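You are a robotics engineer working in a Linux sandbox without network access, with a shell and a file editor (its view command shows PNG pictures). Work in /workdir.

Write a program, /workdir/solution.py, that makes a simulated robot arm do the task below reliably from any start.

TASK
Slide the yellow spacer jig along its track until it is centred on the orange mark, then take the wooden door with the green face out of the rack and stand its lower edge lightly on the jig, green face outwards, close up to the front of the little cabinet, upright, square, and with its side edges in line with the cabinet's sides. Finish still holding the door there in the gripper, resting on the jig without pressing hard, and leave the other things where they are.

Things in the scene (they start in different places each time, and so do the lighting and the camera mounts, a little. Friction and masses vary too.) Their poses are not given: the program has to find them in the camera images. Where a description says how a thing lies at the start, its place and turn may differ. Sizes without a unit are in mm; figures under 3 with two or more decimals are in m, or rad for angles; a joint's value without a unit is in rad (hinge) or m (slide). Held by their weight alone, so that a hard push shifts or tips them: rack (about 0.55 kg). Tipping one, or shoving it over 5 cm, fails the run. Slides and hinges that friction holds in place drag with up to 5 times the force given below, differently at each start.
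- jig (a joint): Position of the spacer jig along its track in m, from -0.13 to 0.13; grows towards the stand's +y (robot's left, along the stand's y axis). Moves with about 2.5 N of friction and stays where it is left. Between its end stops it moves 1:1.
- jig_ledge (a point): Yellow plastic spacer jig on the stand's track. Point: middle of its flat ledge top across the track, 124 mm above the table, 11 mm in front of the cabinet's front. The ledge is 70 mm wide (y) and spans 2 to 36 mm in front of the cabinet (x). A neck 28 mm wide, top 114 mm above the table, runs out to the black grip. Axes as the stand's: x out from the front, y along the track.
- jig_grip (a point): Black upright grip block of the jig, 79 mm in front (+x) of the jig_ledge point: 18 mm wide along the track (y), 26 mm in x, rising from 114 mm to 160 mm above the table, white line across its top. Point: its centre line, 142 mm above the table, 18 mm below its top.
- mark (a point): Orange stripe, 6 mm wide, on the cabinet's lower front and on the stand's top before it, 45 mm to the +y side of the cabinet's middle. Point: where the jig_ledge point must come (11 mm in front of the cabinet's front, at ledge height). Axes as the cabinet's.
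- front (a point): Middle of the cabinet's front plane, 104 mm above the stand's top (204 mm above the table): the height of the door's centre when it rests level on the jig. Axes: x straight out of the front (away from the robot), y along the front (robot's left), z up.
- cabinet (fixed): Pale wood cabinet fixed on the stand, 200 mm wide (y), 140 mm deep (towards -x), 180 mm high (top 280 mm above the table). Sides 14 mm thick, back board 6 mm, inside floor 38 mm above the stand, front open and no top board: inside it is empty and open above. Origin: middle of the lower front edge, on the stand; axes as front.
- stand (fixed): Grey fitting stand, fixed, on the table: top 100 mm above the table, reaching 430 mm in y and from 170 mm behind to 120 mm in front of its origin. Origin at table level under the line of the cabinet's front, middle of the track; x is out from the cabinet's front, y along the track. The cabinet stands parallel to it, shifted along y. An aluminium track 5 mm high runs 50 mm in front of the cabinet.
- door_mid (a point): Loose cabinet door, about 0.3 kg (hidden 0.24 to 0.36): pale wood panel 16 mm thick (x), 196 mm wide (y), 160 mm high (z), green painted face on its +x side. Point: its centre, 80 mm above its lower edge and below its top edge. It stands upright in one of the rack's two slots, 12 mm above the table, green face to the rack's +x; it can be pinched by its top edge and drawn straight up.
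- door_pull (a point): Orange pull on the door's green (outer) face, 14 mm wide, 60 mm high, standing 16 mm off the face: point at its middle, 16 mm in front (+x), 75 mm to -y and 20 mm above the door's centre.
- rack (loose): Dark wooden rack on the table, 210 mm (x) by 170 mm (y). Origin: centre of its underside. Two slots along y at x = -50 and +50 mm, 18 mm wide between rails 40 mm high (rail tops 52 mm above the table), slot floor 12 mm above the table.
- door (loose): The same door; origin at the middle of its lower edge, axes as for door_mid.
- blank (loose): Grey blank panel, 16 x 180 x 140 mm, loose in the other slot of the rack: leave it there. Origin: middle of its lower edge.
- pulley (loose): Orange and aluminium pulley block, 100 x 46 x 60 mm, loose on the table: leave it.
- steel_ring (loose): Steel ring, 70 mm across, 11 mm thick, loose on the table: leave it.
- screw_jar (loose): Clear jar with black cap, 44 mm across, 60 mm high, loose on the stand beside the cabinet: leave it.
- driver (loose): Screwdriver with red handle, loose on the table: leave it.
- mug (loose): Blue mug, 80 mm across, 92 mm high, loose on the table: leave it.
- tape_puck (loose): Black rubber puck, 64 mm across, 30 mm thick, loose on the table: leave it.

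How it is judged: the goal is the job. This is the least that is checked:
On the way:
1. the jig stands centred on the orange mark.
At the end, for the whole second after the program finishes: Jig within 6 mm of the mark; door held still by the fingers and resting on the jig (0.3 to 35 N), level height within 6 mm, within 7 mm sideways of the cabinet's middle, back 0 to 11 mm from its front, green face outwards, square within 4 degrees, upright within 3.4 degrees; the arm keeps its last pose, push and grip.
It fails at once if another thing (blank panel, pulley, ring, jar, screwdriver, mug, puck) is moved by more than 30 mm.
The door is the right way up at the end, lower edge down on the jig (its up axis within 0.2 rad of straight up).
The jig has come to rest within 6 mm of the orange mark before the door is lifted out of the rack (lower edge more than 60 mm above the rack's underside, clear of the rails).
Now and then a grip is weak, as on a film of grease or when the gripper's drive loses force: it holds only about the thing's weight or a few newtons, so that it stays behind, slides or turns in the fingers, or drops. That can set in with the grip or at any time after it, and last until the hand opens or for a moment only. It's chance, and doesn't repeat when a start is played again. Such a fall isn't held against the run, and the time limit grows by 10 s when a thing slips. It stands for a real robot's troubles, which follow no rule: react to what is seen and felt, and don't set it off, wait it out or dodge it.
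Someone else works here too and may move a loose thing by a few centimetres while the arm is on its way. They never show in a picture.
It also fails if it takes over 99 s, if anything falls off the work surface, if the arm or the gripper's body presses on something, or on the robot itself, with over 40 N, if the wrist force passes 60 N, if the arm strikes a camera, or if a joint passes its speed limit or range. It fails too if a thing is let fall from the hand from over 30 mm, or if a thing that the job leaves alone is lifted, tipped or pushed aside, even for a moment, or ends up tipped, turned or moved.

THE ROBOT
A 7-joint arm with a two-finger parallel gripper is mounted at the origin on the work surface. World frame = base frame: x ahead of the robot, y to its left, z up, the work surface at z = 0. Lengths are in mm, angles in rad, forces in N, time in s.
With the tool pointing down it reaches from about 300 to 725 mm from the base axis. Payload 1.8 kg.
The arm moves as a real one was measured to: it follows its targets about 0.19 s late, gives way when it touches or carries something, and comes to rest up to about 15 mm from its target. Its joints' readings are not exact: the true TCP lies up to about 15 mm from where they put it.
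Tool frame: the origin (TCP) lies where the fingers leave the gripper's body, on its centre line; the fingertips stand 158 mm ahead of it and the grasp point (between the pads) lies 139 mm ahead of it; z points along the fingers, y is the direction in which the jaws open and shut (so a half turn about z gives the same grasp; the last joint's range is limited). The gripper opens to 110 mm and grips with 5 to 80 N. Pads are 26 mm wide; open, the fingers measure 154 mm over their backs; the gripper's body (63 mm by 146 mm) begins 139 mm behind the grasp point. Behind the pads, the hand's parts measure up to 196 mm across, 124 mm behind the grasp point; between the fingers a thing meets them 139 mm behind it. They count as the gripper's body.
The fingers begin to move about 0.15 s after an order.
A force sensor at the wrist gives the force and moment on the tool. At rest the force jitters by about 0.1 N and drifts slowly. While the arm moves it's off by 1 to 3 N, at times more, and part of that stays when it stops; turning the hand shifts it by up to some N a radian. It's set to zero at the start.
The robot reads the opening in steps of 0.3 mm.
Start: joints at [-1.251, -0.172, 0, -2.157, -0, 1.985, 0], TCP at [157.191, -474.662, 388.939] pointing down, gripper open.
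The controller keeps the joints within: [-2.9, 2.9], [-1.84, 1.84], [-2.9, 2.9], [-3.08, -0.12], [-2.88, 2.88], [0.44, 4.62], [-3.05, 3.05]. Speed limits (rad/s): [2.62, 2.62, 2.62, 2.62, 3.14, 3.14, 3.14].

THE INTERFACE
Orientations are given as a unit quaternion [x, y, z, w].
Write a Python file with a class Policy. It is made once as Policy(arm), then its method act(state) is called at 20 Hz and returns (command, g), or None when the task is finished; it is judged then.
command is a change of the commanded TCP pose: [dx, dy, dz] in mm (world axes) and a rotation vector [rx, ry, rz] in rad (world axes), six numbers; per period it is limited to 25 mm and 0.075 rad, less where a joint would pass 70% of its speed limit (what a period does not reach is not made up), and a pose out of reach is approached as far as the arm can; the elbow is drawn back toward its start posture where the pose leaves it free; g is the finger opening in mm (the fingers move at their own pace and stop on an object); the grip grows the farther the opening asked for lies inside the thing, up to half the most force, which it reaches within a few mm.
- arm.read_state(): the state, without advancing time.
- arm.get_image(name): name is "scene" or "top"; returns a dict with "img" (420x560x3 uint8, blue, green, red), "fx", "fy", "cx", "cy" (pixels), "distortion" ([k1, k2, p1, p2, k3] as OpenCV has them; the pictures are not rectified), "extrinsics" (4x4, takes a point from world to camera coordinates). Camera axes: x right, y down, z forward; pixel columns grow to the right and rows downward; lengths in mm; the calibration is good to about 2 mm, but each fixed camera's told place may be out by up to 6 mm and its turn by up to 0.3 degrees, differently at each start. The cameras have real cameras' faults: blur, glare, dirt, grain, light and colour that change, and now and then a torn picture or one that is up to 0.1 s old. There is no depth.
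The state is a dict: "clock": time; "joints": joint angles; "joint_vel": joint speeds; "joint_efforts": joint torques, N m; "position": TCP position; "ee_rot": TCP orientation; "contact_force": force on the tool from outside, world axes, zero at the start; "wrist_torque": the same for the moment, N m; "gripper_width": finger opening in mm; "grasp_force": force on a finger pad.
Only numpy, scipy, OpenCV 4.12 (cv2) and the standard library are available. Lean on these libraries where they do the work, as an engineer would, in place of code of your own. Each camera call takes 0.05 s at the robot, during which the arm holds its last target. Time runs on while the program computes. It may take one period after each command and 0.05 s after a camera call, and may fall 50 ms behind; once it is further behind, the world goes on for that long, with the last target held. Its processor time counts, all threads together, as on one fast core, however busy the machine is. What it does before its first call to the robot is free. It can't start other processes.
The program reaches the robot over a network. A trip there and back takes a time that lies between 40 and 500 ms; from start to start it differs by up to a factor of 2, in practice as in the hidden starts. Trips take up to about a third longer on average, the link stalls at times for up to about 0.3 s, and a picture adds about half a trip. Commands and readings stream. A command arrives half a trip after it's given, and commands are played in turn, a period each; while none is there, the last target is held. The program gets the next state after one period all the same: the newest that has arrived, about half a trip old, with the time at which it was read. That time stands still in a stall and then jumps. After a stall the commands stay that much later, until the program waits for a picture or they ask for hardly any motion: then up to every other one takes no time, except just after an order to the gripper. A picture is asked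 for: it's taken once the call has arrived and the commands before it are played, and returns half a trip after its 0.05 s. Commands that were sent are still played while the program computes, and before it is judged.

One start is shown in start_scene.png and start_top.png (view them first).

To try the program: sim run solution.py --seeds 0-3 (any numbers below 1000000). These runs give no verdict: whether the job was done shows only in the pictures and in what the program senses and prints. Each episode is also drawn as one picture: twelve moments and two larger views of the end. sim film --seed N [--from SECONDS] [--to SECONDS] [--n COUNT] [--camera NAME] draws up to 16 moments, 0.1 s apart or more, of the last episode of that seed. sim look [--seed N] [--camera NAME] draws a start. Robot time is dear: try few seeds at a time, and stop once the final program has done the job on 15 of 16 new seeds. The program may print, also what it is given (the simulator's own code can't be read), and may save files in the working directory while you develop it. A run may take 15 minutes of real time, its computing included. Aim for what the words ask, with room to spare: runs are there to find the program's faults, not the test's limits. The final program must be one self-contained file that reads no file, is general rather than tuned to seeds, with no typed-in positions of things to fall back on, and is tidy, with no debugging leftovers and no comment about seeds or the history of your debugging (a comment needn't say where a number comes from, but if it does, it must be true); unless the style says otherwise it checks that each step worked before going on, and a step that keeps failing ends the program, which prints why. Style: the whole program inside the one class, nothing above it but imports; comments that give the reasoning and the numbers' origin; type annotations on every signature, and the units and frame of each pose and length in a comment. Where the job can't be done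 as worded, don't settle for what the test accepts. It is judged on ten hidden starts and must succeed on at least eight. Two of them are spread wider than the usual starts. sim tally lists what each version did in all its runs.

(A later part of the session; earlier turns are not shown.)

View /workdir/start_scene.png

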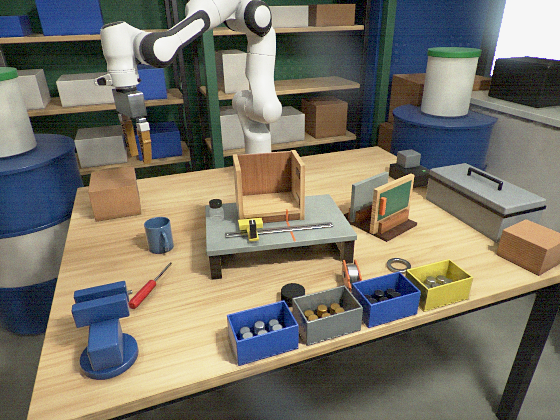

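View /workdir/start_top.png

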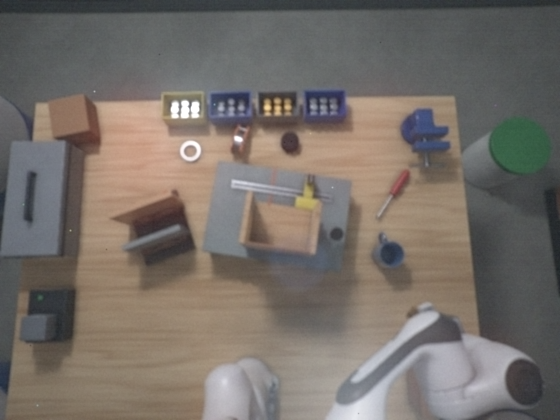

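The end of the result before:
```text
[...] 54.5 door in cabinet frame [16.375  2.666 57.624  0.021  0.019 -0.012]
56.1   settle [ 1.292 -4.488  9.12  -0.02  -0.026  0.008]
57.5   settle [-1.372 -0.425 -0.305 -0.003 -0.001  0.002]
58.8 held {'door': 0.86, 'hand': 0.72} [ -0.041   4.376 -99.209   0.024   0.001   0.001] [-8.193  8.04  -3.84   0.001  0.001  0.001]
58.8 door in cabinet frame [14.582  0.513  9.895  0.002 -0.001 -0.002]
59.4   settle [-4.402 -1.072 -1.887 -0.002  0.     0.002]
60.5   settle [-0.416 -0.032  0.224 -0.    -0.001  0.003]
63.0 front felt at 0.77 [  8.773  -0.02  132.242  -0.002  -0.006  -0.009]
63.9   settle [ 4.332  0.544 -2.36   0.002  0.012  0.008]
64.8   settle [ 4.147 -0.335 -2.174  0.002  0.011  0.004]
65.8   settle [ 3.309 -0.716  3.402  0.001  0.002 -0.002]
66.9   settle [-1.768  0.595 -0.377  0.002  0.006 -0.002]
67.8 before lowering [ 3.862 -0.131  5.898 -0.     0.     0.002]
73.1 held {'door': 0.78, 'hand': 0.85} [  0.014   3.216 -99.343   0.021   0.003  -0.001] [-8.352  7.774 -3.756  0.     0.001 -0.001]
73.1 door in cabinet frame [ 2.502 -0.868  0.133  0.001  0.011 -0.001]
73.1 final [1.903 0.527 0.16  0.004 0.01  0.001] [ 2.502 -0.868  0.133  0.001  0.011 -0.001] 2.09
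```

View /workdir/pics/film_15_1.png

```bash
cd /workdir; cat > tl.py <<'E'
import pickle,sys,numpy as np
from scipy.spatial.transform import Rotation as R
np.set_printoptions(precision=1,suppress=True,linewidth=200,floatmode='fixed')
log,pics,lines=pickle.load(open(f'data/run{sys.argv[1]}.pkl','rb'))
a,b,k=float(sys.argv[2]),float(sys.argv[3]),int(sys.argv[4])
for l in [l for l in log if a<=l['clock']<=b][::k]:
    T=l['target']; print('%.2f'%l['clock'],T[:3,3],l['tip'],np.degrees((R.from_quat(l['ee_rot'])*R.from_matrix(T[:3,:3]).inv()).as_rotvec()),'F',l['contact_force'],'M',l['wrist_torque']*100,'g %.0f %.1f %.0f'%(l['g'],l['gripper_width'],l['grasp_force']))
E
python3 tl.py 1 16 24 5; python3 tl.py 1 44 74 5
```

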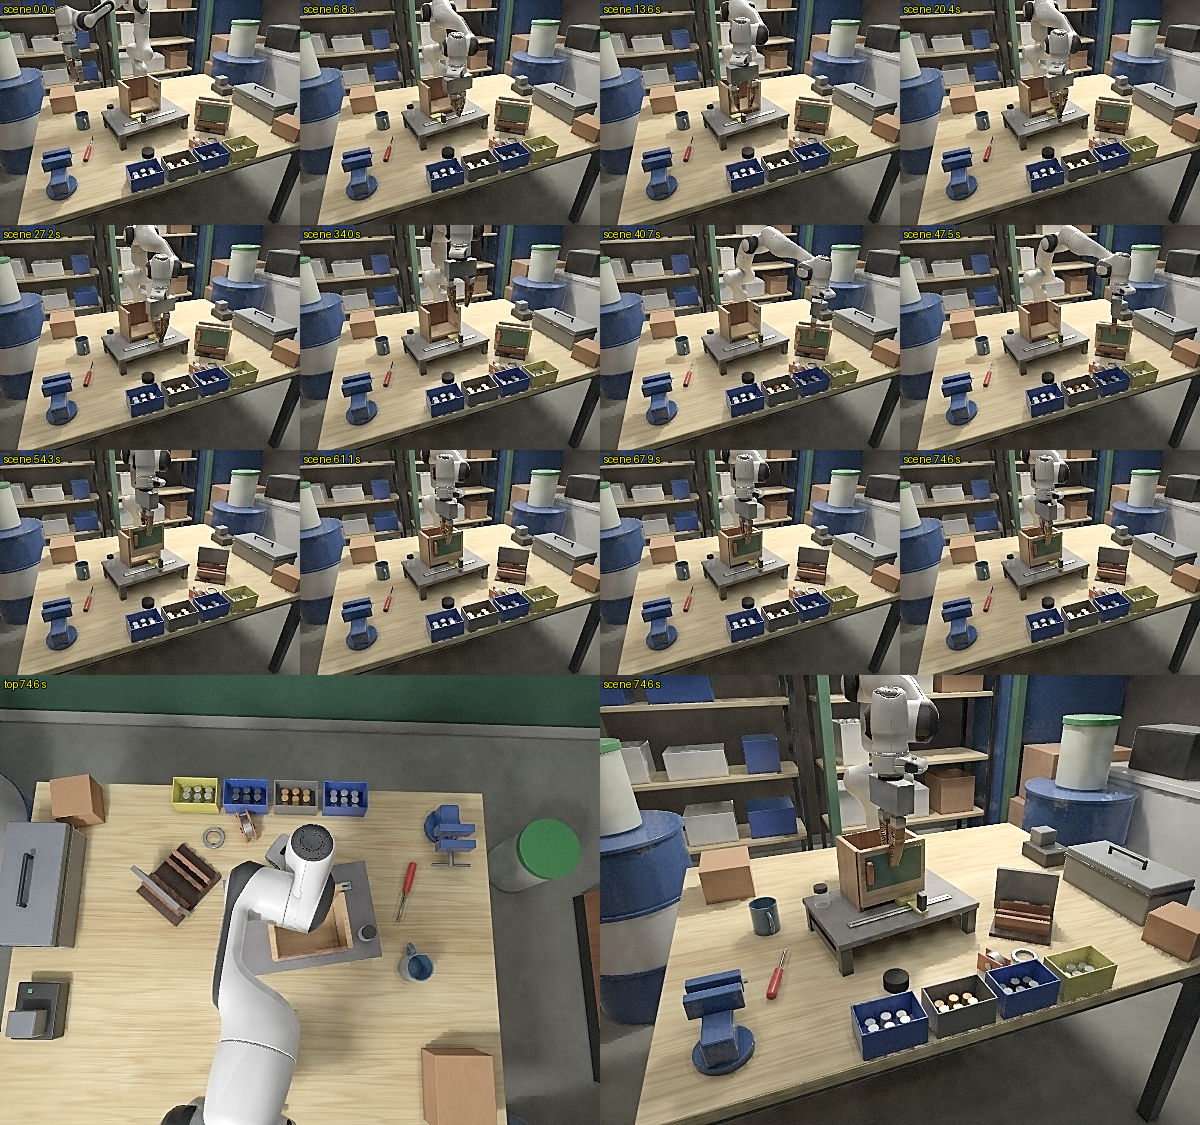

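```text
16.02 [ 618.8 -184.3  133.8] [ 615.7 -185.5  133.6] [-0.6  1.0 -0.7] F [0.3 2.0 0.0] M [ 4.4 -2.1  3.3] g 56 56.0 0
16.29 [ 618.8 -184.3  133.8] [ 615.8 -185.7  133.7] [-0.6  1.0 -0.7] F [0.4 2.0 0.2] M [ 5.8 -1.5  3.1] g 32 56.0 0
16.52 [ 618.8 -184.3  133.8] [ 615.8 -185.8  133.7] [-0.6  1.0 -0.7] F [ 0.3  2.0 -0.1] M [ 5.1 -1.5  2.3] g 22 56.0 0
16.77 [ 618.8 -184.3  133.8] [ 615.8 -185.9  133.7] [-0.6  1.0 -0.7] F [0.3 1.9 0.0] M [ 4.9 -1.0  2.8] g 0 36.4 0
16.99 [ 618.8 -184.3  133.8] [ 615.8 -186.0  133.7] [-0.6  1.0 -0.7] F [ 0.3  1.9 -0.0] M [ 5.2 -1.3  3.1] g 0 26.7 0
17.28 [ 618.8 -184.3  133.8] [ 616.4 -189.4  133.7] [-0.7  0.8 -0.9] F [ 0.5  0.1 -0.0] M [-102.6   10.3   10.1] g 0 15.8 40
17.54 [ 618.8 -184.3  133.8] [ 616.4 -189.5  133.7] [-0.7  0.8 -0.8] F [ 0.3  0.9 -0.5] M [-60.7   1.1   7.4] g 0 15.8 40
17.78 [ 618.1 -179.6  133.8] [ 616.4 -189.5  133.7] [-0.7  0.8 -0.8] F [ 0.5  1.1 -0.5] M [-59.5   1.7   8.1] g 0 15.8 40
18.04 [ 616.2 -167.2  133.8] [ 616.4 -189.5  133.7] [-0.7  0.8 -0.8] F [ 0.3  0.9 -0.6] M [-59.9   1.3   8.1] g 0 15.8 40
18.29 [ 613.6 -149.7  133.8] [ 616.4 -189.3  133.7] [-0.7  0.8 -0.8] F [ 0.0 -1.0  0.1] M [-118.6   13.9    8.6] g 0 15.8 40
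18.52 [ 610.6 -129.9  133.8] [ 616.2 -187.0  133.6] [-0.6  0.8 -0.7] F [-1.8 -2.1  3.0] M [-156.6   70.7    1.0] g 0 15.8 40
18.79 [ 607.7 -110.3  133.8] [ 614.0 -172.1  133.5] [-0.3  1.0 -0.1] F [-2.3 -2.0  2.7] M [-175.7   76.7  -11.8] g 0 16.0 40
19.04 [605.2 -93.7 133.8] [ 610.9 -151.3  133.5] [-0.2  1.1 -0.0] F [-2.6 -2.6  2.1] M [-180.5   78.3  -10.6] g 0 16.0 40
19.28 [603.5 -82.6 133.8] [ 607.9 -131.1  133.4] [-0.2  1.2 -0.0] F [-1.4 -2.2  1.7] M [-177.1   72.4  -10.3] g 0 16.0 40
19.53 [603.0 -79.5 133.8] [ 605.1 -112.5  133.4] [-0.1  1.2 -0.0] F [-1.7 -2.6  1.8] M [-171.0   65.4   -9.7] g 0 16.0 40
19.78 [603.0 -79.5 133.8] [603.0 -98.5 133.3] [-0.1  1.1 -0.0] F [-1.1 -2.6  2.2] M [-165.1   57.5  -10.2] g 0 16.0 40
19.99 [603.0 -79.5 133.8] [602.1 -92.6 133.3] [-0.1  1.1 -0.0] F [-1.5 -1.8  1.8] M [-157.4   50.5  -10.6] g 0 16.0 40
20.28 [602.9 -78.7 133.8] [602.0 -91.6 133.3] [-0.1  1.0 -0.0] F [-1.3 -1.6  1.8] M [-152.0   49.0  -10.9] g 0 16.0 40
20.54 [601.2 -67.9 133.8] [602.0 -91.6 133.3] [-0.1  1.0 -0.0] F [-1.3 -1.7  1.8] M [-156.7   48.9  -12.1] g 0 16.0 40
20.79 [601.2 -67.9 133.8] [602.0 -91.4 133.3] [-0.1  1.0 -0.0] F [-1.3 -1.9  2.2] M [-162.7   51.0   -9.9] g 0 16.0 40
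21.04 [601.2 -67.9 133.8] [600.9 -84.2 133.3] [-0.2  1.1 -0.0] F [-1.7 -2.0  2.2] M [-164.2   55.2  -10.9] g 0 16.0 40
21.27 [601.2 -67.9 133.8] [600.1 -78.8 133.3] [-0.2  1.1  0.0] F [-1.1 -1.4  1.8] M [-152.4   47.5  -11.5] g 0 16.0 40
21.54 [601.4 -69.2 133.8] [600.1 -78.7 133.3] [-0.2  1.1  0.0] F [-1.1 -1.5  1.9] M [-146.2   48.6  -11.7] g 0 16.0 40
21.77 [601.4 -69.2 133.8] [600.1 -78.7 133.3] [-0.2  1.1  0.0] F [-1.2 -1.4  2.0] M [-145.8   49.0  -12.1] g 0 16.0 40
22.04 [601.4 -69.2 133.8] [600.1 -78.8 133.3] [-0.2  1.1  0.0] F [-1.0 -1.0  1.9] M [-133.9   47.7  -11.1] g 0 16.0 40
22.28 [601.6 -70.4 133.8] [600.1 -78.8 133.3] [-0.2  1.1  0.0] F [-1.1 -1.0  2.0] M [-128.5   47.6  -13.5] g 0 16.0 40
22.53 [601.6 -70.4 133.8] [600.1 -78.8 133.3] [-0.2  1.1  0.0] F [-1.2 -0.9  2.1] M [-126.4   48.0  -13.6] g 0 16.0 40
22.78 [601.6 -70.4 133.8] [600.1 -78.8 133.3] [-0.2  1.1  0.0] F [-1.2 -0.4  2.2] M [-107.6   47.4  -13.6] g 0 16.0 40
23.56 [602.1 -74.1 133.8] [600.1 -78.9 133.3] [-0.3  1.1  0.1] F [-1.2 -0.3  2.2] M [-103.3   46.8  -14.7] g 0 16.0 40
23.80 [602.2 -74.8 133.8] [600.1 -78.9 133.3] [-0.3  1.1  0.1] F [-1.1 -0.2  2.2] M [-103.0   46.6  -15.4] g 0 16.0 40
44.05 [648.6 220.6 120.3] [653.7 219.8 113.4] [-0.8  0.7 -0.7] F [-0.4  2.4  0.2] M [0.7 3.6 3.9] g 64 63.9 0
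44.28 [648.6 220.6 120.3] [653.8 219.7 113.4] [-0.8  0.7 -0.7] F [-0.3  2.4 -0.1] M [0.8 3.6 3.9] g 64 63.9 0
44.53 [648.6 220.6 120.3] [653.1 219.0 114.8] [-0.8  0.6 -0.7] F [-0.0  2.7  0.0] M [0.3 4.4 3.6] g 64 63.9 0
44.80 [648.6 220.6 120.3] [652.5 218.6 116.1] [-0.8  0.6 -0.7] F [-0.2  2.5 -0.0] M [0.6 4.6 4.3] g 64 63.9 0
45.03 [648.6 220.6 120.3] [652.2 218.5 115.8] [-0.8  0.6 -0.7] F [-0.2  2.5 -0.2] M [0.3 4.0 3.1] g 30 63.9 0
45.30 [648.6 220.6 120.3] [652.1 218.5 115.7] [-0.9  0.6 -0.7] F [-0.1  2.5 -0.0] M [0.8 3.5 3.5] g 20 63.9 0
45.54 [648.6 220.6 120.3] [652.1 218.4 115.7] [-0.9  0.6 -0.7] F [-0.1  2.6 -0.1] M [0.3 4.2 4.1] g 0 35.4 0
45.80 [648.6 220.6 120.3] [652.2 218.4 115.7] [-0.8  0.6 -0.7] F [-0.2  2.4 -0.2] M [-1.1  1.8  3.5] g 0 22.6 0
46.04 [648.6 220.6 120.3] [654.6 216.6 115.8] [-0.8  0.3 -0.8] F [1.0 2.2 0.0] M [  2.4 -18.7   2.0] g 0 14.1 40
46.29 [648.6 220.6 120.3] [654.5 216.7 115.8] [-0.8  0.3 -0.8] F [-0.1  1.8  0.1] M [-38.4 -12.0   2.0] g 0 14.1 40
46.55 [648.6 220.6 126.1] [654.5 216.7 115.8] [-0.8  0.3 -0.8] F [-0.1  1.7  0.2] M [-37.5 -12.4   2.3] g 0 14.1 40
46.78 [648.6 220.6 138.0] [654.5 216.7 115.8] [-0.8  0.3 -0.8] F [-0.1  1.7 -0.0] M [-38.2 -12.0   2.5] g 0 14.1 40
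47.05 [648.6 220.6 147.2] [654.6 216.7 116.0] [-0.8  0.3 -0.8] F [ 0.1  1.9 -2.9] M [-32.9 -22.8  -0.8] g 0 14.1 40
47.27 [648.6 220.6 148.3] [655.3 217.5 119.1] [-0.7  0.0 -0.8] F [-0.4  2.7 -3.1] M [-2.5  3.1  3.5] g 0 14.1 40
47.53 [648.6 220.6 148.3] [655.2 218.1 130.4] [-0.6 -0.4 -0.7] F [ 0.5  2.5 -2.3] M [-16.6 -10.9   0.2] g 0 14.1 40
47.79 [648.6 220.6 148.3] [654.5 217.5 136.4] [-0.6 -0.5 -0.7] F [ 0.2  2.6 -2.6] M [-17.1 -11.9  -0.8] g 0 14.1 40
48.55 [648.6 220.6 151.4] [654.5 217.5 136.4] [-0.6 -0.5 -0.7] F [ 0.3  2.4 -2.8] M [-12.7 -14.1   0.3] g 0 14.1 40
48.81 [648.6 220.6 164.1] [654.5 217.5 136.4] [-0.6 -0.5 -0.7] F [ 0.3  2.2 -2.7] M [-12.5 -13.1  -0.5] g 0 14.1 40
49.06 [648.6 220.6 173.9] [654.4 217.4 136.7] [-0.6 -0.5 -0.7] F [ 0.7  2.1 -3.0] M [-18.8 -21.1  -2.2] g 0 14.1 40
49.31 [648.6 220.6 187.2] [653.7 216.6 144.6] [-0.7 -0.3 -0.8] F [ 0.8  1.9 -3.6] M [-21.3 -14.2  -1.1] g 0 14.1 40
49.53 [648.6 220.6 227.0] [653.3 216.5 157.6] [-0.7 -0.4 -0.8] F [ 0.2  2.5 -2.5] M [-2.6  5.8  4.5] g 0 14.1 40
49.79 [648.6 220.6 271.5] [651.8 217.3 165.9] [-0.7 -0.2 -0.7] F [-0.4  2.5 -3.5] M [0.2 7.2 3.7] g 0 14.1 40
50.06 [648.6 220.6 297.4] [651.5 216.9 193.5] [-0.8 -0.0 -0.8] F [-0.4  3.3 -3.8] M [-0.8  5.5  4.3] g 0 14.1 40
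50.31 [640.6 211.5 297.9] [650.9 216.4 243.1] [-0.7 -0.3 -4.2] F [ 0.1  2.2 -2.5] M [-1.5  7.0  4.0] g 0 14.1 40
50.54 [614.3 181.8 296.8] [649.7 216.1 280.4] [ -0.3  -0.5 -15.2] F [-0.2  2.5 -1.9] M [-1.2  7.2  4.2] g 0 14.1 40
50.78 [580.1 143.1 295.3] [648.9 215.5 290.9] [ -0.0  -0.7 -28.2] F [-0.3  2.7 -2.5] M [4.3 8.3 3.2] g 0 14.1 40
51.06 [549.4 108.3 293.9] [635.9 197.4 286.3] [ -0.6   0.3 -32.4] F [-0.7  3.4 -4.1] M [13.2 -5.9  2.8] g 0 14.1 40
51.31 [533.1  89.8 293.2] [608.3 157.9 289.0] [ -1.0   1.0 -26.3] F [-0.5  4.3 -3.4] M [  1.0 -10.7   3.0] g 0 14.1 40
51.57 [533.8  77.6 293.2] [571.2 116.6 290.9] [ -1.3   1.4 -12.8] F [-1.4  1.5 -2.7] M [-6.6 -2.8  3.7] g 0 14.1 40
51.82 [538.0  37.6 293.2] [542.4  90.9 289.3] [-1.2  1.7 -3.6] F [-1.7  1.6 -2.7] M [-13.8   3.5   3.8] g 0 14.1 40
52.06 [544.0 -17.6 293.2] [532.8  83.1 287.6] [-1.0  1.6 -1.1] F [-2.3  3.5 -3.0] M [15.1  0.2  2.7] g 0 14.1 40
52.29 [550.0 -74.2 293.2] [535.2  58.6 285.8] [-0.9  1.6 -0.8] F [-1.9  4.0 -2.7] M [16.4 -7.6  2.2] g 0 14.1 40
52.55 [ 554.8 -118.4  293.2] [539.3   3.3 285.8] [-0.6  1.5 -1.0] F [-0.7  2.3 -1.9] M [-1.7 -9.1  2.8] g 0 14.1 40
52.82 [ 556.7 -136.1  293.2] [538.5 -58.7 285.7] [-0.3  1.3 -1.1] F [-1.5  2.5 -3.1] M [-11.4  -1.1   3.5] g 0 14.1 40
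53.07 [ 556.7 -136.1  293.2] [ 540.8 -107.9  285.4] [-0.4  1.2 -1.1] F [-2.3  2.0 -3.5] M [-17.5  -1.6   3.3] g 0 14.1 40
53.32 [ 556.7 -136.1  293.2] [ 545.6 -136.4  284.3] [-0.7  1.1 -1.0] F [-1.8  1.2 -2.4] M [-21.6  -3.8   3.3] g 0 14.1 40
53.56 [ 556.7 -136.1  293.2] [ 548.4 -139.0  283.8] [-0.7  1.0 -0.9] F [-1.4  2.8 -3.0] M [-6.1 -3.5  3.5] g 0 14.1 40
53.81 [ 556.7 -136.1  293.2] [ 549.4 -137.1  284.3] [-0.7  1.0 -0.6] F [-1.9  2.5 -2.7] M [-2.6 -1.8  3.4] g 0 14.1 40
54.62 [ 554.7 -136.6  283.3] [ 549.3 -137.4  284.2] [-0.4  1.0 -0.7] F [-1.7  2.3 -3.0] M [-4.8 -1.5  3.4] g 0 14.1 40
54.88 [ 549.4 -137.7  256.6] [ 549.4 -137.4  284.2] [ 0.4  1.2 -0.7] F [-1.6  2.5 -2.9] M [-5.3 -2.1  3.4] g 0 14.1 40
55.13 [ 545.5 -138.5  237.4] [ 549.2 -137.2  281.8] [ 1.0  1.4 -0.7] F [-1.4  2.5 -1.6] M [-4.9 -1.4  2.7] g 0 14.1 40
55.38 [ 545.4 -138.6  236.7] [ 548.5 -136.2  260.0] [ 1.1  1.4 -0.6] F [-1.9  2.5 -2.2] M [-5.5 -5.0  2.7] g 0 14.1 40
55.63 [ 545.4 -138.6  236.7] [ 544.4 -134.5  233.5] [ 1.1  1.6 -0.5] F [-1.9  2.8 -3.8] M [-5.0 -1.3  3.3] g 0 14.1 40
55.88 [ 545.4 -138.6  236.7] [ 543.4 -133.9  227.4] [ 1.2  1.6 -0.4] F [-1.7  2.6 -2.4] M [-5.8 -4.4  3.2] g 0 14.1 40
56.10 [ 545.5 -139.0  237.7] [ 544.0 -134.1  227.6] [ 1.3  1.6 -0.5] F [-1.7  2.5 -2.7] M [-6.0 -2.6  3.0] g 0 14.1 40
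56.36 [ 546.7 -143.1  245.8] [ 544.1 -134.1  227.6] [ 2.3  2.9 -0.9] F [-1.5  2.8 -2.6] M [-4.9 -2.8  2.9] g 0 14.1 40
56.61 [ 546.7 -143.1  245.8] [ 544.3 -134.1  227.6] [ 2.3  2.9 -0.9] F [-1.6  2.5 -2.9] M [-1.5  1.2  2.7] g 0 14.1 40
56.88 [ 546.7 -143.1  245.8] [ 548.2 -138.3  234.7] [ 1.4  1.8 -0.6] F [-1.2  2.4 -1.8] M [-3.7  0.6  3.6] g 0 14.1 40
57.13 [ 546.7 -143.1  245.8] [ 547.2 -138.5  238.2] [ 1.3  1.5 -0.5] F [-1.7  2.5 -2.9] M [0.8 7.4 3.2] g 0 14.1 40
57.38 [ 546.7 -143.1  245.8] [ 546.7 -138.2  237.1] [ 1.3  1.5 -0.5] F [-1.5  2.9 -2.7] M [1.4 5.4 2.5] g 0 14.1 40
57.62 [ 546.7 -143.1  245.8] [ 546.7 -138.2  237.0] [ 1.3  1.5 -0.5] F [-1.6  2.6 -2.7] M [0.3 5.4 3.0] g 0 14.1 40
57.88 [ 546.7 -143.1  245.8] [ 546.7 -138.2  237.0] [ 1.3  1.5 -0.5] F [-1.5  2.7 -2.9] M [0.8 6.2 2.8] g 0 14.1 40
58.13 [ 546.7 -143.1  245.8] [ 546.7 -138.2  237.0] [ 1.3  1.5 -0.5] F [-1.4  2.8 -2.8] M [0.7 6.2 3.5] g 0 14.1 40
58.96 [ 546.7 -143.1  245.8] [ 546.7 -138.3  237.0] [ 1.3  1.5 -0.5] F [-1.5  2.8 -2.9] M [0.2 5.6 2.7] g 0 14.1 40
59.22 [ 546.7 -143.1  245.8] [ 546.7 -138.2  237.0] [ 1.3  1.5 -0.5] F [-1.5  2.8 -2.7] M [0.5 6.1 3.2] g 0 14.1 40
59.45 [ 544.5 -143.6  244.9] [ 546.7 -138.2  237.0] [ 1.4  1.5 -0.6] F [-1.5  2.7 -2.9] M [0.6 5.9 3.0] g 0 14.1 40
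59.72 [ 542.3 -144.1  243.9] [ 546.7 -138.2  237.0] [ 1.4  1.5 -0.6] F [-1.5  2.8 -2.8] M [0.1 6.3 3.6] g 0 14.1 40
59.97 [ 542.3 -144.1  243.9] [ 546.4 -138.5  236.6] [ 1.4  1.5 -0.6] F [-1.1  2.6 -2.9] M [1.9 1.4 2.4] g 0 14.1 40
60.23 [ 542.3 -144.1  243.9] [ 543.1 -139.5  234.7] [ 1.4  1.6 -0.7] F [-1.8  2.3 -3.0] M [-0.3  8.0  3.1] g 0 14.1 40
60.47 [ 541.9 -144.2  243.9] [ 542.7 -139.3  234.9] [ 1.3  1.5 -0.7] F [-1.4  2.2 -2.9] M [1.2 6.0 2.8] g 0 14.1 40
60.72 [ 540.2 -144.5  243.9] [ 542.7 -139.2  234.9] [ 1.3  1.5 -0.7] F [-1.6  2.4 -2.7] M [1.7 6.0 2.8] g 0 14.1 40
60.97 [ 538.5 -144.8  243.9] [ 542.6 -139.3  234.9] [ 1.3  1.5 -0.7] F [-1.5  2.7 -3.0] M [1.4 4.4 3.6] g 0 14.1 40
61.23 [ 536.8 -145.0  243.9] [ 541.5 -139.5  234.8] [ 1.4  1.5 -0.8] F [-1.8  2.6 -2.8] M [0.9 5.3 3.1] g 0 14.1 40
61.48 [ 535.0 -145.3  243.9] [ 539.7 -139.8  234.9] [ 1.4  1.5 -0.8] F [-1.6  2.4 -2.8] M [0.9 5.4 3.9] g 0 14.1 40
61.72 [ 533.3 -145.6  243.9] [ 538.0 -140.0  235.0] [ 1.4  1.5 -0.9] F [-1.4  2.6 -2.9] M [1.5 5.0 3.0] g 0 14.1 40
61.97 [ 531.6 -145.9  243.9] [ 536.3 -140.2  235.0] [ 1.4  1.5 -0.9] F [-1.6  2.5 -2.7] M [1.1 5.0 2.9] g 0 14.1 40
62.22 [ 529.9 -146.2  243.9] [ 534.5 -140.5  235.0] [ 1.4  1.5 -1.0] F [-1.5  2.4 -2.9] M [0.4 4.8 3.0] g 0 14.1 40
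62.44 [ 528.1 -146.4  243.9] [ 533.1 -140.7  235.0] [ 1.3  1.5 -1.1] F [-1.0  2.5 -3.1] M [ 6.4 -7.7  6.0] g 0 14.1 40
62.71 [ 526.4 -146.7  243.9] [ 532.6 -140.7  235.2] [ 1.3  1.3 -1.0] F [-0.6  2.6 -3.2] M [  9.5 -19.8   8.7] g 0 14.1 40
62.98 [ 524.7 -147.0  243.9] [ 532.5 -140.8  235.4] [ 1.3  1.2 -1.0] F [ 0.3  2.7 -3.2] M [ 14.2 -39.7   6.5] g 0 14.1 40
63.21 [ 529.0 -146.3  243.9] [ 532.5 -140.8  235.4] [ 1.2  1.0 -1.0] F [ 1.0  3.0 -3.3] M [ 20.0 -57.4   6.1] g 0 14.1 40
63.47 [ 529.0 -146.3  243.9] [ 532.6 -140.8  235.5] [ 1.2  0.8 -1.0] F [ 1.4  3.0 -3.7] M [ 23.6 -74.5   4.7] g 0 14.1 40
63.72 [ 529.0 -146.3  243.9] [ 532.7 -140.8  235.5] [ 1.2  0.8 -1.0] F [ 1.0  2.4 -3.2] M [  5.6 -53.3   3.7] g 0 14.1 40
63.96 [ 532.7 -145.8  241.9] [ 532.7 -140.8  235.5] [ 1.1  0.3 -1.4] F [ 0.6  2.4 -3.2] M [  6.3 -51.4   4.0] g 0 14.1 40
64.21 [ 533.3 -145.8  241.6] [ 532.7 -140.8  235.5] [ 1.0  0.2 -1.4] F [ 0.7  2.4 -3.2] M [  5.9 -51.2   3.3] g 0 14.1 40
64.45 [ 533.3 -145.8  241.6] [ 532.7 -140.6  235.5] [ 1.0  0.2 -1.4] F [-0.1  2.2 -2.9] M [ -2.8 -21.7   0.4] g 0 14.1 40
64.72 [ 533.3 -145.8  241.6] [ 532.9 -139.9  235.3] [ 1.0  0.2 -1.2] F [-0.9  2.5 -2.6] M [ 1.9 -0.7 -0.4] g 0 14.1 40
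64.97 [ 537.5 -146.1  239.4] [ 532.9 -139.9  235.3] [ 0.9 -0.4 -1.4] F [-0.8  2.6 -2.7] M [ 2.9 -2.2 -0.4] g 0 14.1 40
65.22 [ 537.5 -146.1  239.4] [ 532.9 -139.8  235.2] [ 0.9 -0.4 -1.4] F [-1.0  2.5 -2.6] M [ 3.4 -2.0 -0.8] g 0 14.1 40
65.47 [ 537.5 -146.1  239.4] [ 532.9 -139.3  232.1] [ 1.0 -0.1 -1.2] F [-1.6  2.7 -3.1] M [3.2 7.4 3.2] g 0 14.1 40
65.71 [ 537.5 -146.1  239.4] [ 533.5 -139.4  229.6] [ 1.0  0.1 -1.1] F [-1.5  2.7 -2.5] M [0.9 5.4 3.1] g 0 14.1 40
65.97 [ 540.3 -146.7  242.3] [ 534.0 -139.6  230.0] [ 1.0 -0.0 -1.0] F [-1.7  2.5 -2.5] M [1.3 6.0 3.7] g 0 14.1 40
66.22 [ 540.8 -146.8  242.8] [ 534.1 -139.6  230.1] [ 1.0 -0.1 -1.0] F [-1.5  2.4 -2.7] M [1.5 6.3 3.0] g 0 14.1 40
66.47 [ 540.8 -146.8  242.8] [ 535.6 -139.9  231.4] [ 0.9 -0.2 -1.0] F [-1.7  2.4 -2.9] M [2.3 8.5 3.6] g 0 14.1 40
66.72 [ 540.8 -146.8  242.8] [ 538.6 -140.7  233.7] [ 0.9 -0.3 -1.0] F [-1.7  2.6 -2.8] M [1.2 6.0 3.2] g 0 14.1 40
66.97 [ 539.5 -146.4  242.5] [ 538.8 -140.8  233.4] [ 0.8 -0.5 -0.9] F [-1.9  2.5 -2.9] M [1.6 7.6 3.5] g 0 14.1 40
67.22 [ 539.0 -146.2  242.4] [ 538.8 -140.8  233.3] [ 0.8 -0.6 -0.9] F [-1.6  2.4 -3.0] M [1.3 7.5 3.1] g 0 14.1 40
67.47 [ 539.0 -146.2  242.4] [ 538.3 -140.6  233.3] [ 0.8 -0.5 -0.9] F [-1.5  2.5 -2.8] M [0.7 6.1 3.5] g 0 14.1 40
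67.72 [ 539.0 -146.2  242.4] [ 537.0 -140.3  233.0] [ 0.9 -0.3 -0.9] F [-1.6  2.7 -2.9] M [0.9 5.8 3.1] g 0 14.1 40
67.95 [ 539.0 -146.2  241.6] [ 537.0 -140.3  233.0] [ 0.9 -0.3 -0.9] F [-1.7  2.5 -2.8] M [1.4 5.4 3.2] g 0 14.1 40
68.22 [ 539.0 -146.2  240.7] [ 537.0 -140.3  233.0] [ 0.9 -0.3 -0.9] F [-1.5  2.6 -2.6] M [1.0 5.4 3.2] g 0 14.1 40
68.47 [ 539.0 -146.2  239.8] [ 536.9 -140.3  232.7] [ 0.9 -0.2 -0.9] F [-1.4  2.5 -2.9] M [1.2 5.2 2.9] g 0 14.1 40
68.71 [ 539.0 -146.2  238.9] [ 536.8 -140.3  232.0] [ 0.9 -0.2 -0.9] F [-1.6  2.2 -2.6] M [0.5 5.1 2.9] g 0 14.1 40
68.97 [ 539.0 -146.2  238.1] [ 536.7 -140.3  231.3] [ 0.9 -0.1 -0.9] F [-1.6  2.5 -2.6] M [0.4 3.9 3.8] g 0 14.1 40
69.19 [ 539.0 -146.2  237.2] [ 536.6 -140.3  230.7] [ 0.9 -0.0 -0.9] F [-1.8  2.5 -2.5] M [1.1 4.2 3.3] g 0 14.1 40
69.47 [ 539.0 -146.2  236.3] [ 536.5 -140.3  230.0] [ 0.9  0.0 -0.9] F [-1.8  2.3 -2.5] M [1.1 3.6 3.5] g 0 14.1 40
69.72 [ 539.0 -146.2  235.4] [ 536.3 -140.2  229.4] [ 1.0  0.1 -0.9] F [-1.6  2.4 -2.6] M [0.8 3.3 3.5] g 0 14.1 40
69.96 [ 539.0 -146.2  234.6] [ 536.2 -140.2  228.8] [ 1.0  0.2 -0.9] F [-1.7  2.6 -2.5] M [1.1 3.2 3.4] g 0 14.1 40
70.21 [ 539.0 -146.2  233.7] [ 536.1 -140.2  228.1] [ 1.0  0.2 -0.9] F [-1.5  2.5 -2.6] M [0.5 2.2 3.2] g 0 14.1 40
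70.46 [ 539.0 -146.2  232.8] [ 536.0 -140.2  227.5] [ 1.0  0.3 -0.9] F [-1.6  2.4 -2.5] M [0.4 2.2 3.4] g 0 14.1 40
70.72 [ 539.0 -146.2  231.9] [ 536.0 -140.2  227.3] [ 1.0  0.3 -0.9] F [-1.4  2.4 -2.0] M [0.8 2.5 2.9] g 0 14.1 40
70.96 [ 539.0 -146.2  231.1] [ 536.0 -140.2  227.3] [ 1.0  0.3 -0.9] F [-1.5  2.4 -1.8] M [1.6 1.9 2.5] g 0 14.1 40
71.22 [ 539.0 -146.2  230.2] [ 535.9 -140.2  227.3] [ 1.0  0.3 -0.9] F [-1.5  2.3 -1.4] M [1.9 2.3 2.6] g 0 14.1 40
71.47 [ 539.0 -146.2  230.2] [ 535.9 -140.2  227.3] [ 1.0  0.3 -0.9] F [-1.4  2.3 -0.9] M [2.5 2.6 2.7] g 0 14.1 40
71.72 [ 539.0 -146.2  230.2] [ 535.9 -140.2  227.3] [ 1.0  0.3 -0.9] F [-1.3  2.4 -0.7] M [2.8 3.1 3.0] g 0 14.1 40
71.97 [ 539.0 -146.2  230.2] [ 535.9 -140.2  227.3] [ 1.0  0.3 -0.9] F [-1.5  2.6 -0.7] M [3.4 2.2 2.7] g 0 14.1 40
72.19 [ 539.0 -146.2  230.2] [ 535.9 -140.2  227.3] [ 1.0  0.3 -0.9] F [-1.6  2.5 -0.7] M [3.1 3.0 2.6] g 0 14.1 40
72.47 [ 539.0 -146.2  230.2] [ 535.9 -140.2  227.3] [ 1.0  0.3 -0.9] F [-1.8  2.4 -0.9] M [3.4 2.9 3.2] g 0 14.1 40
```

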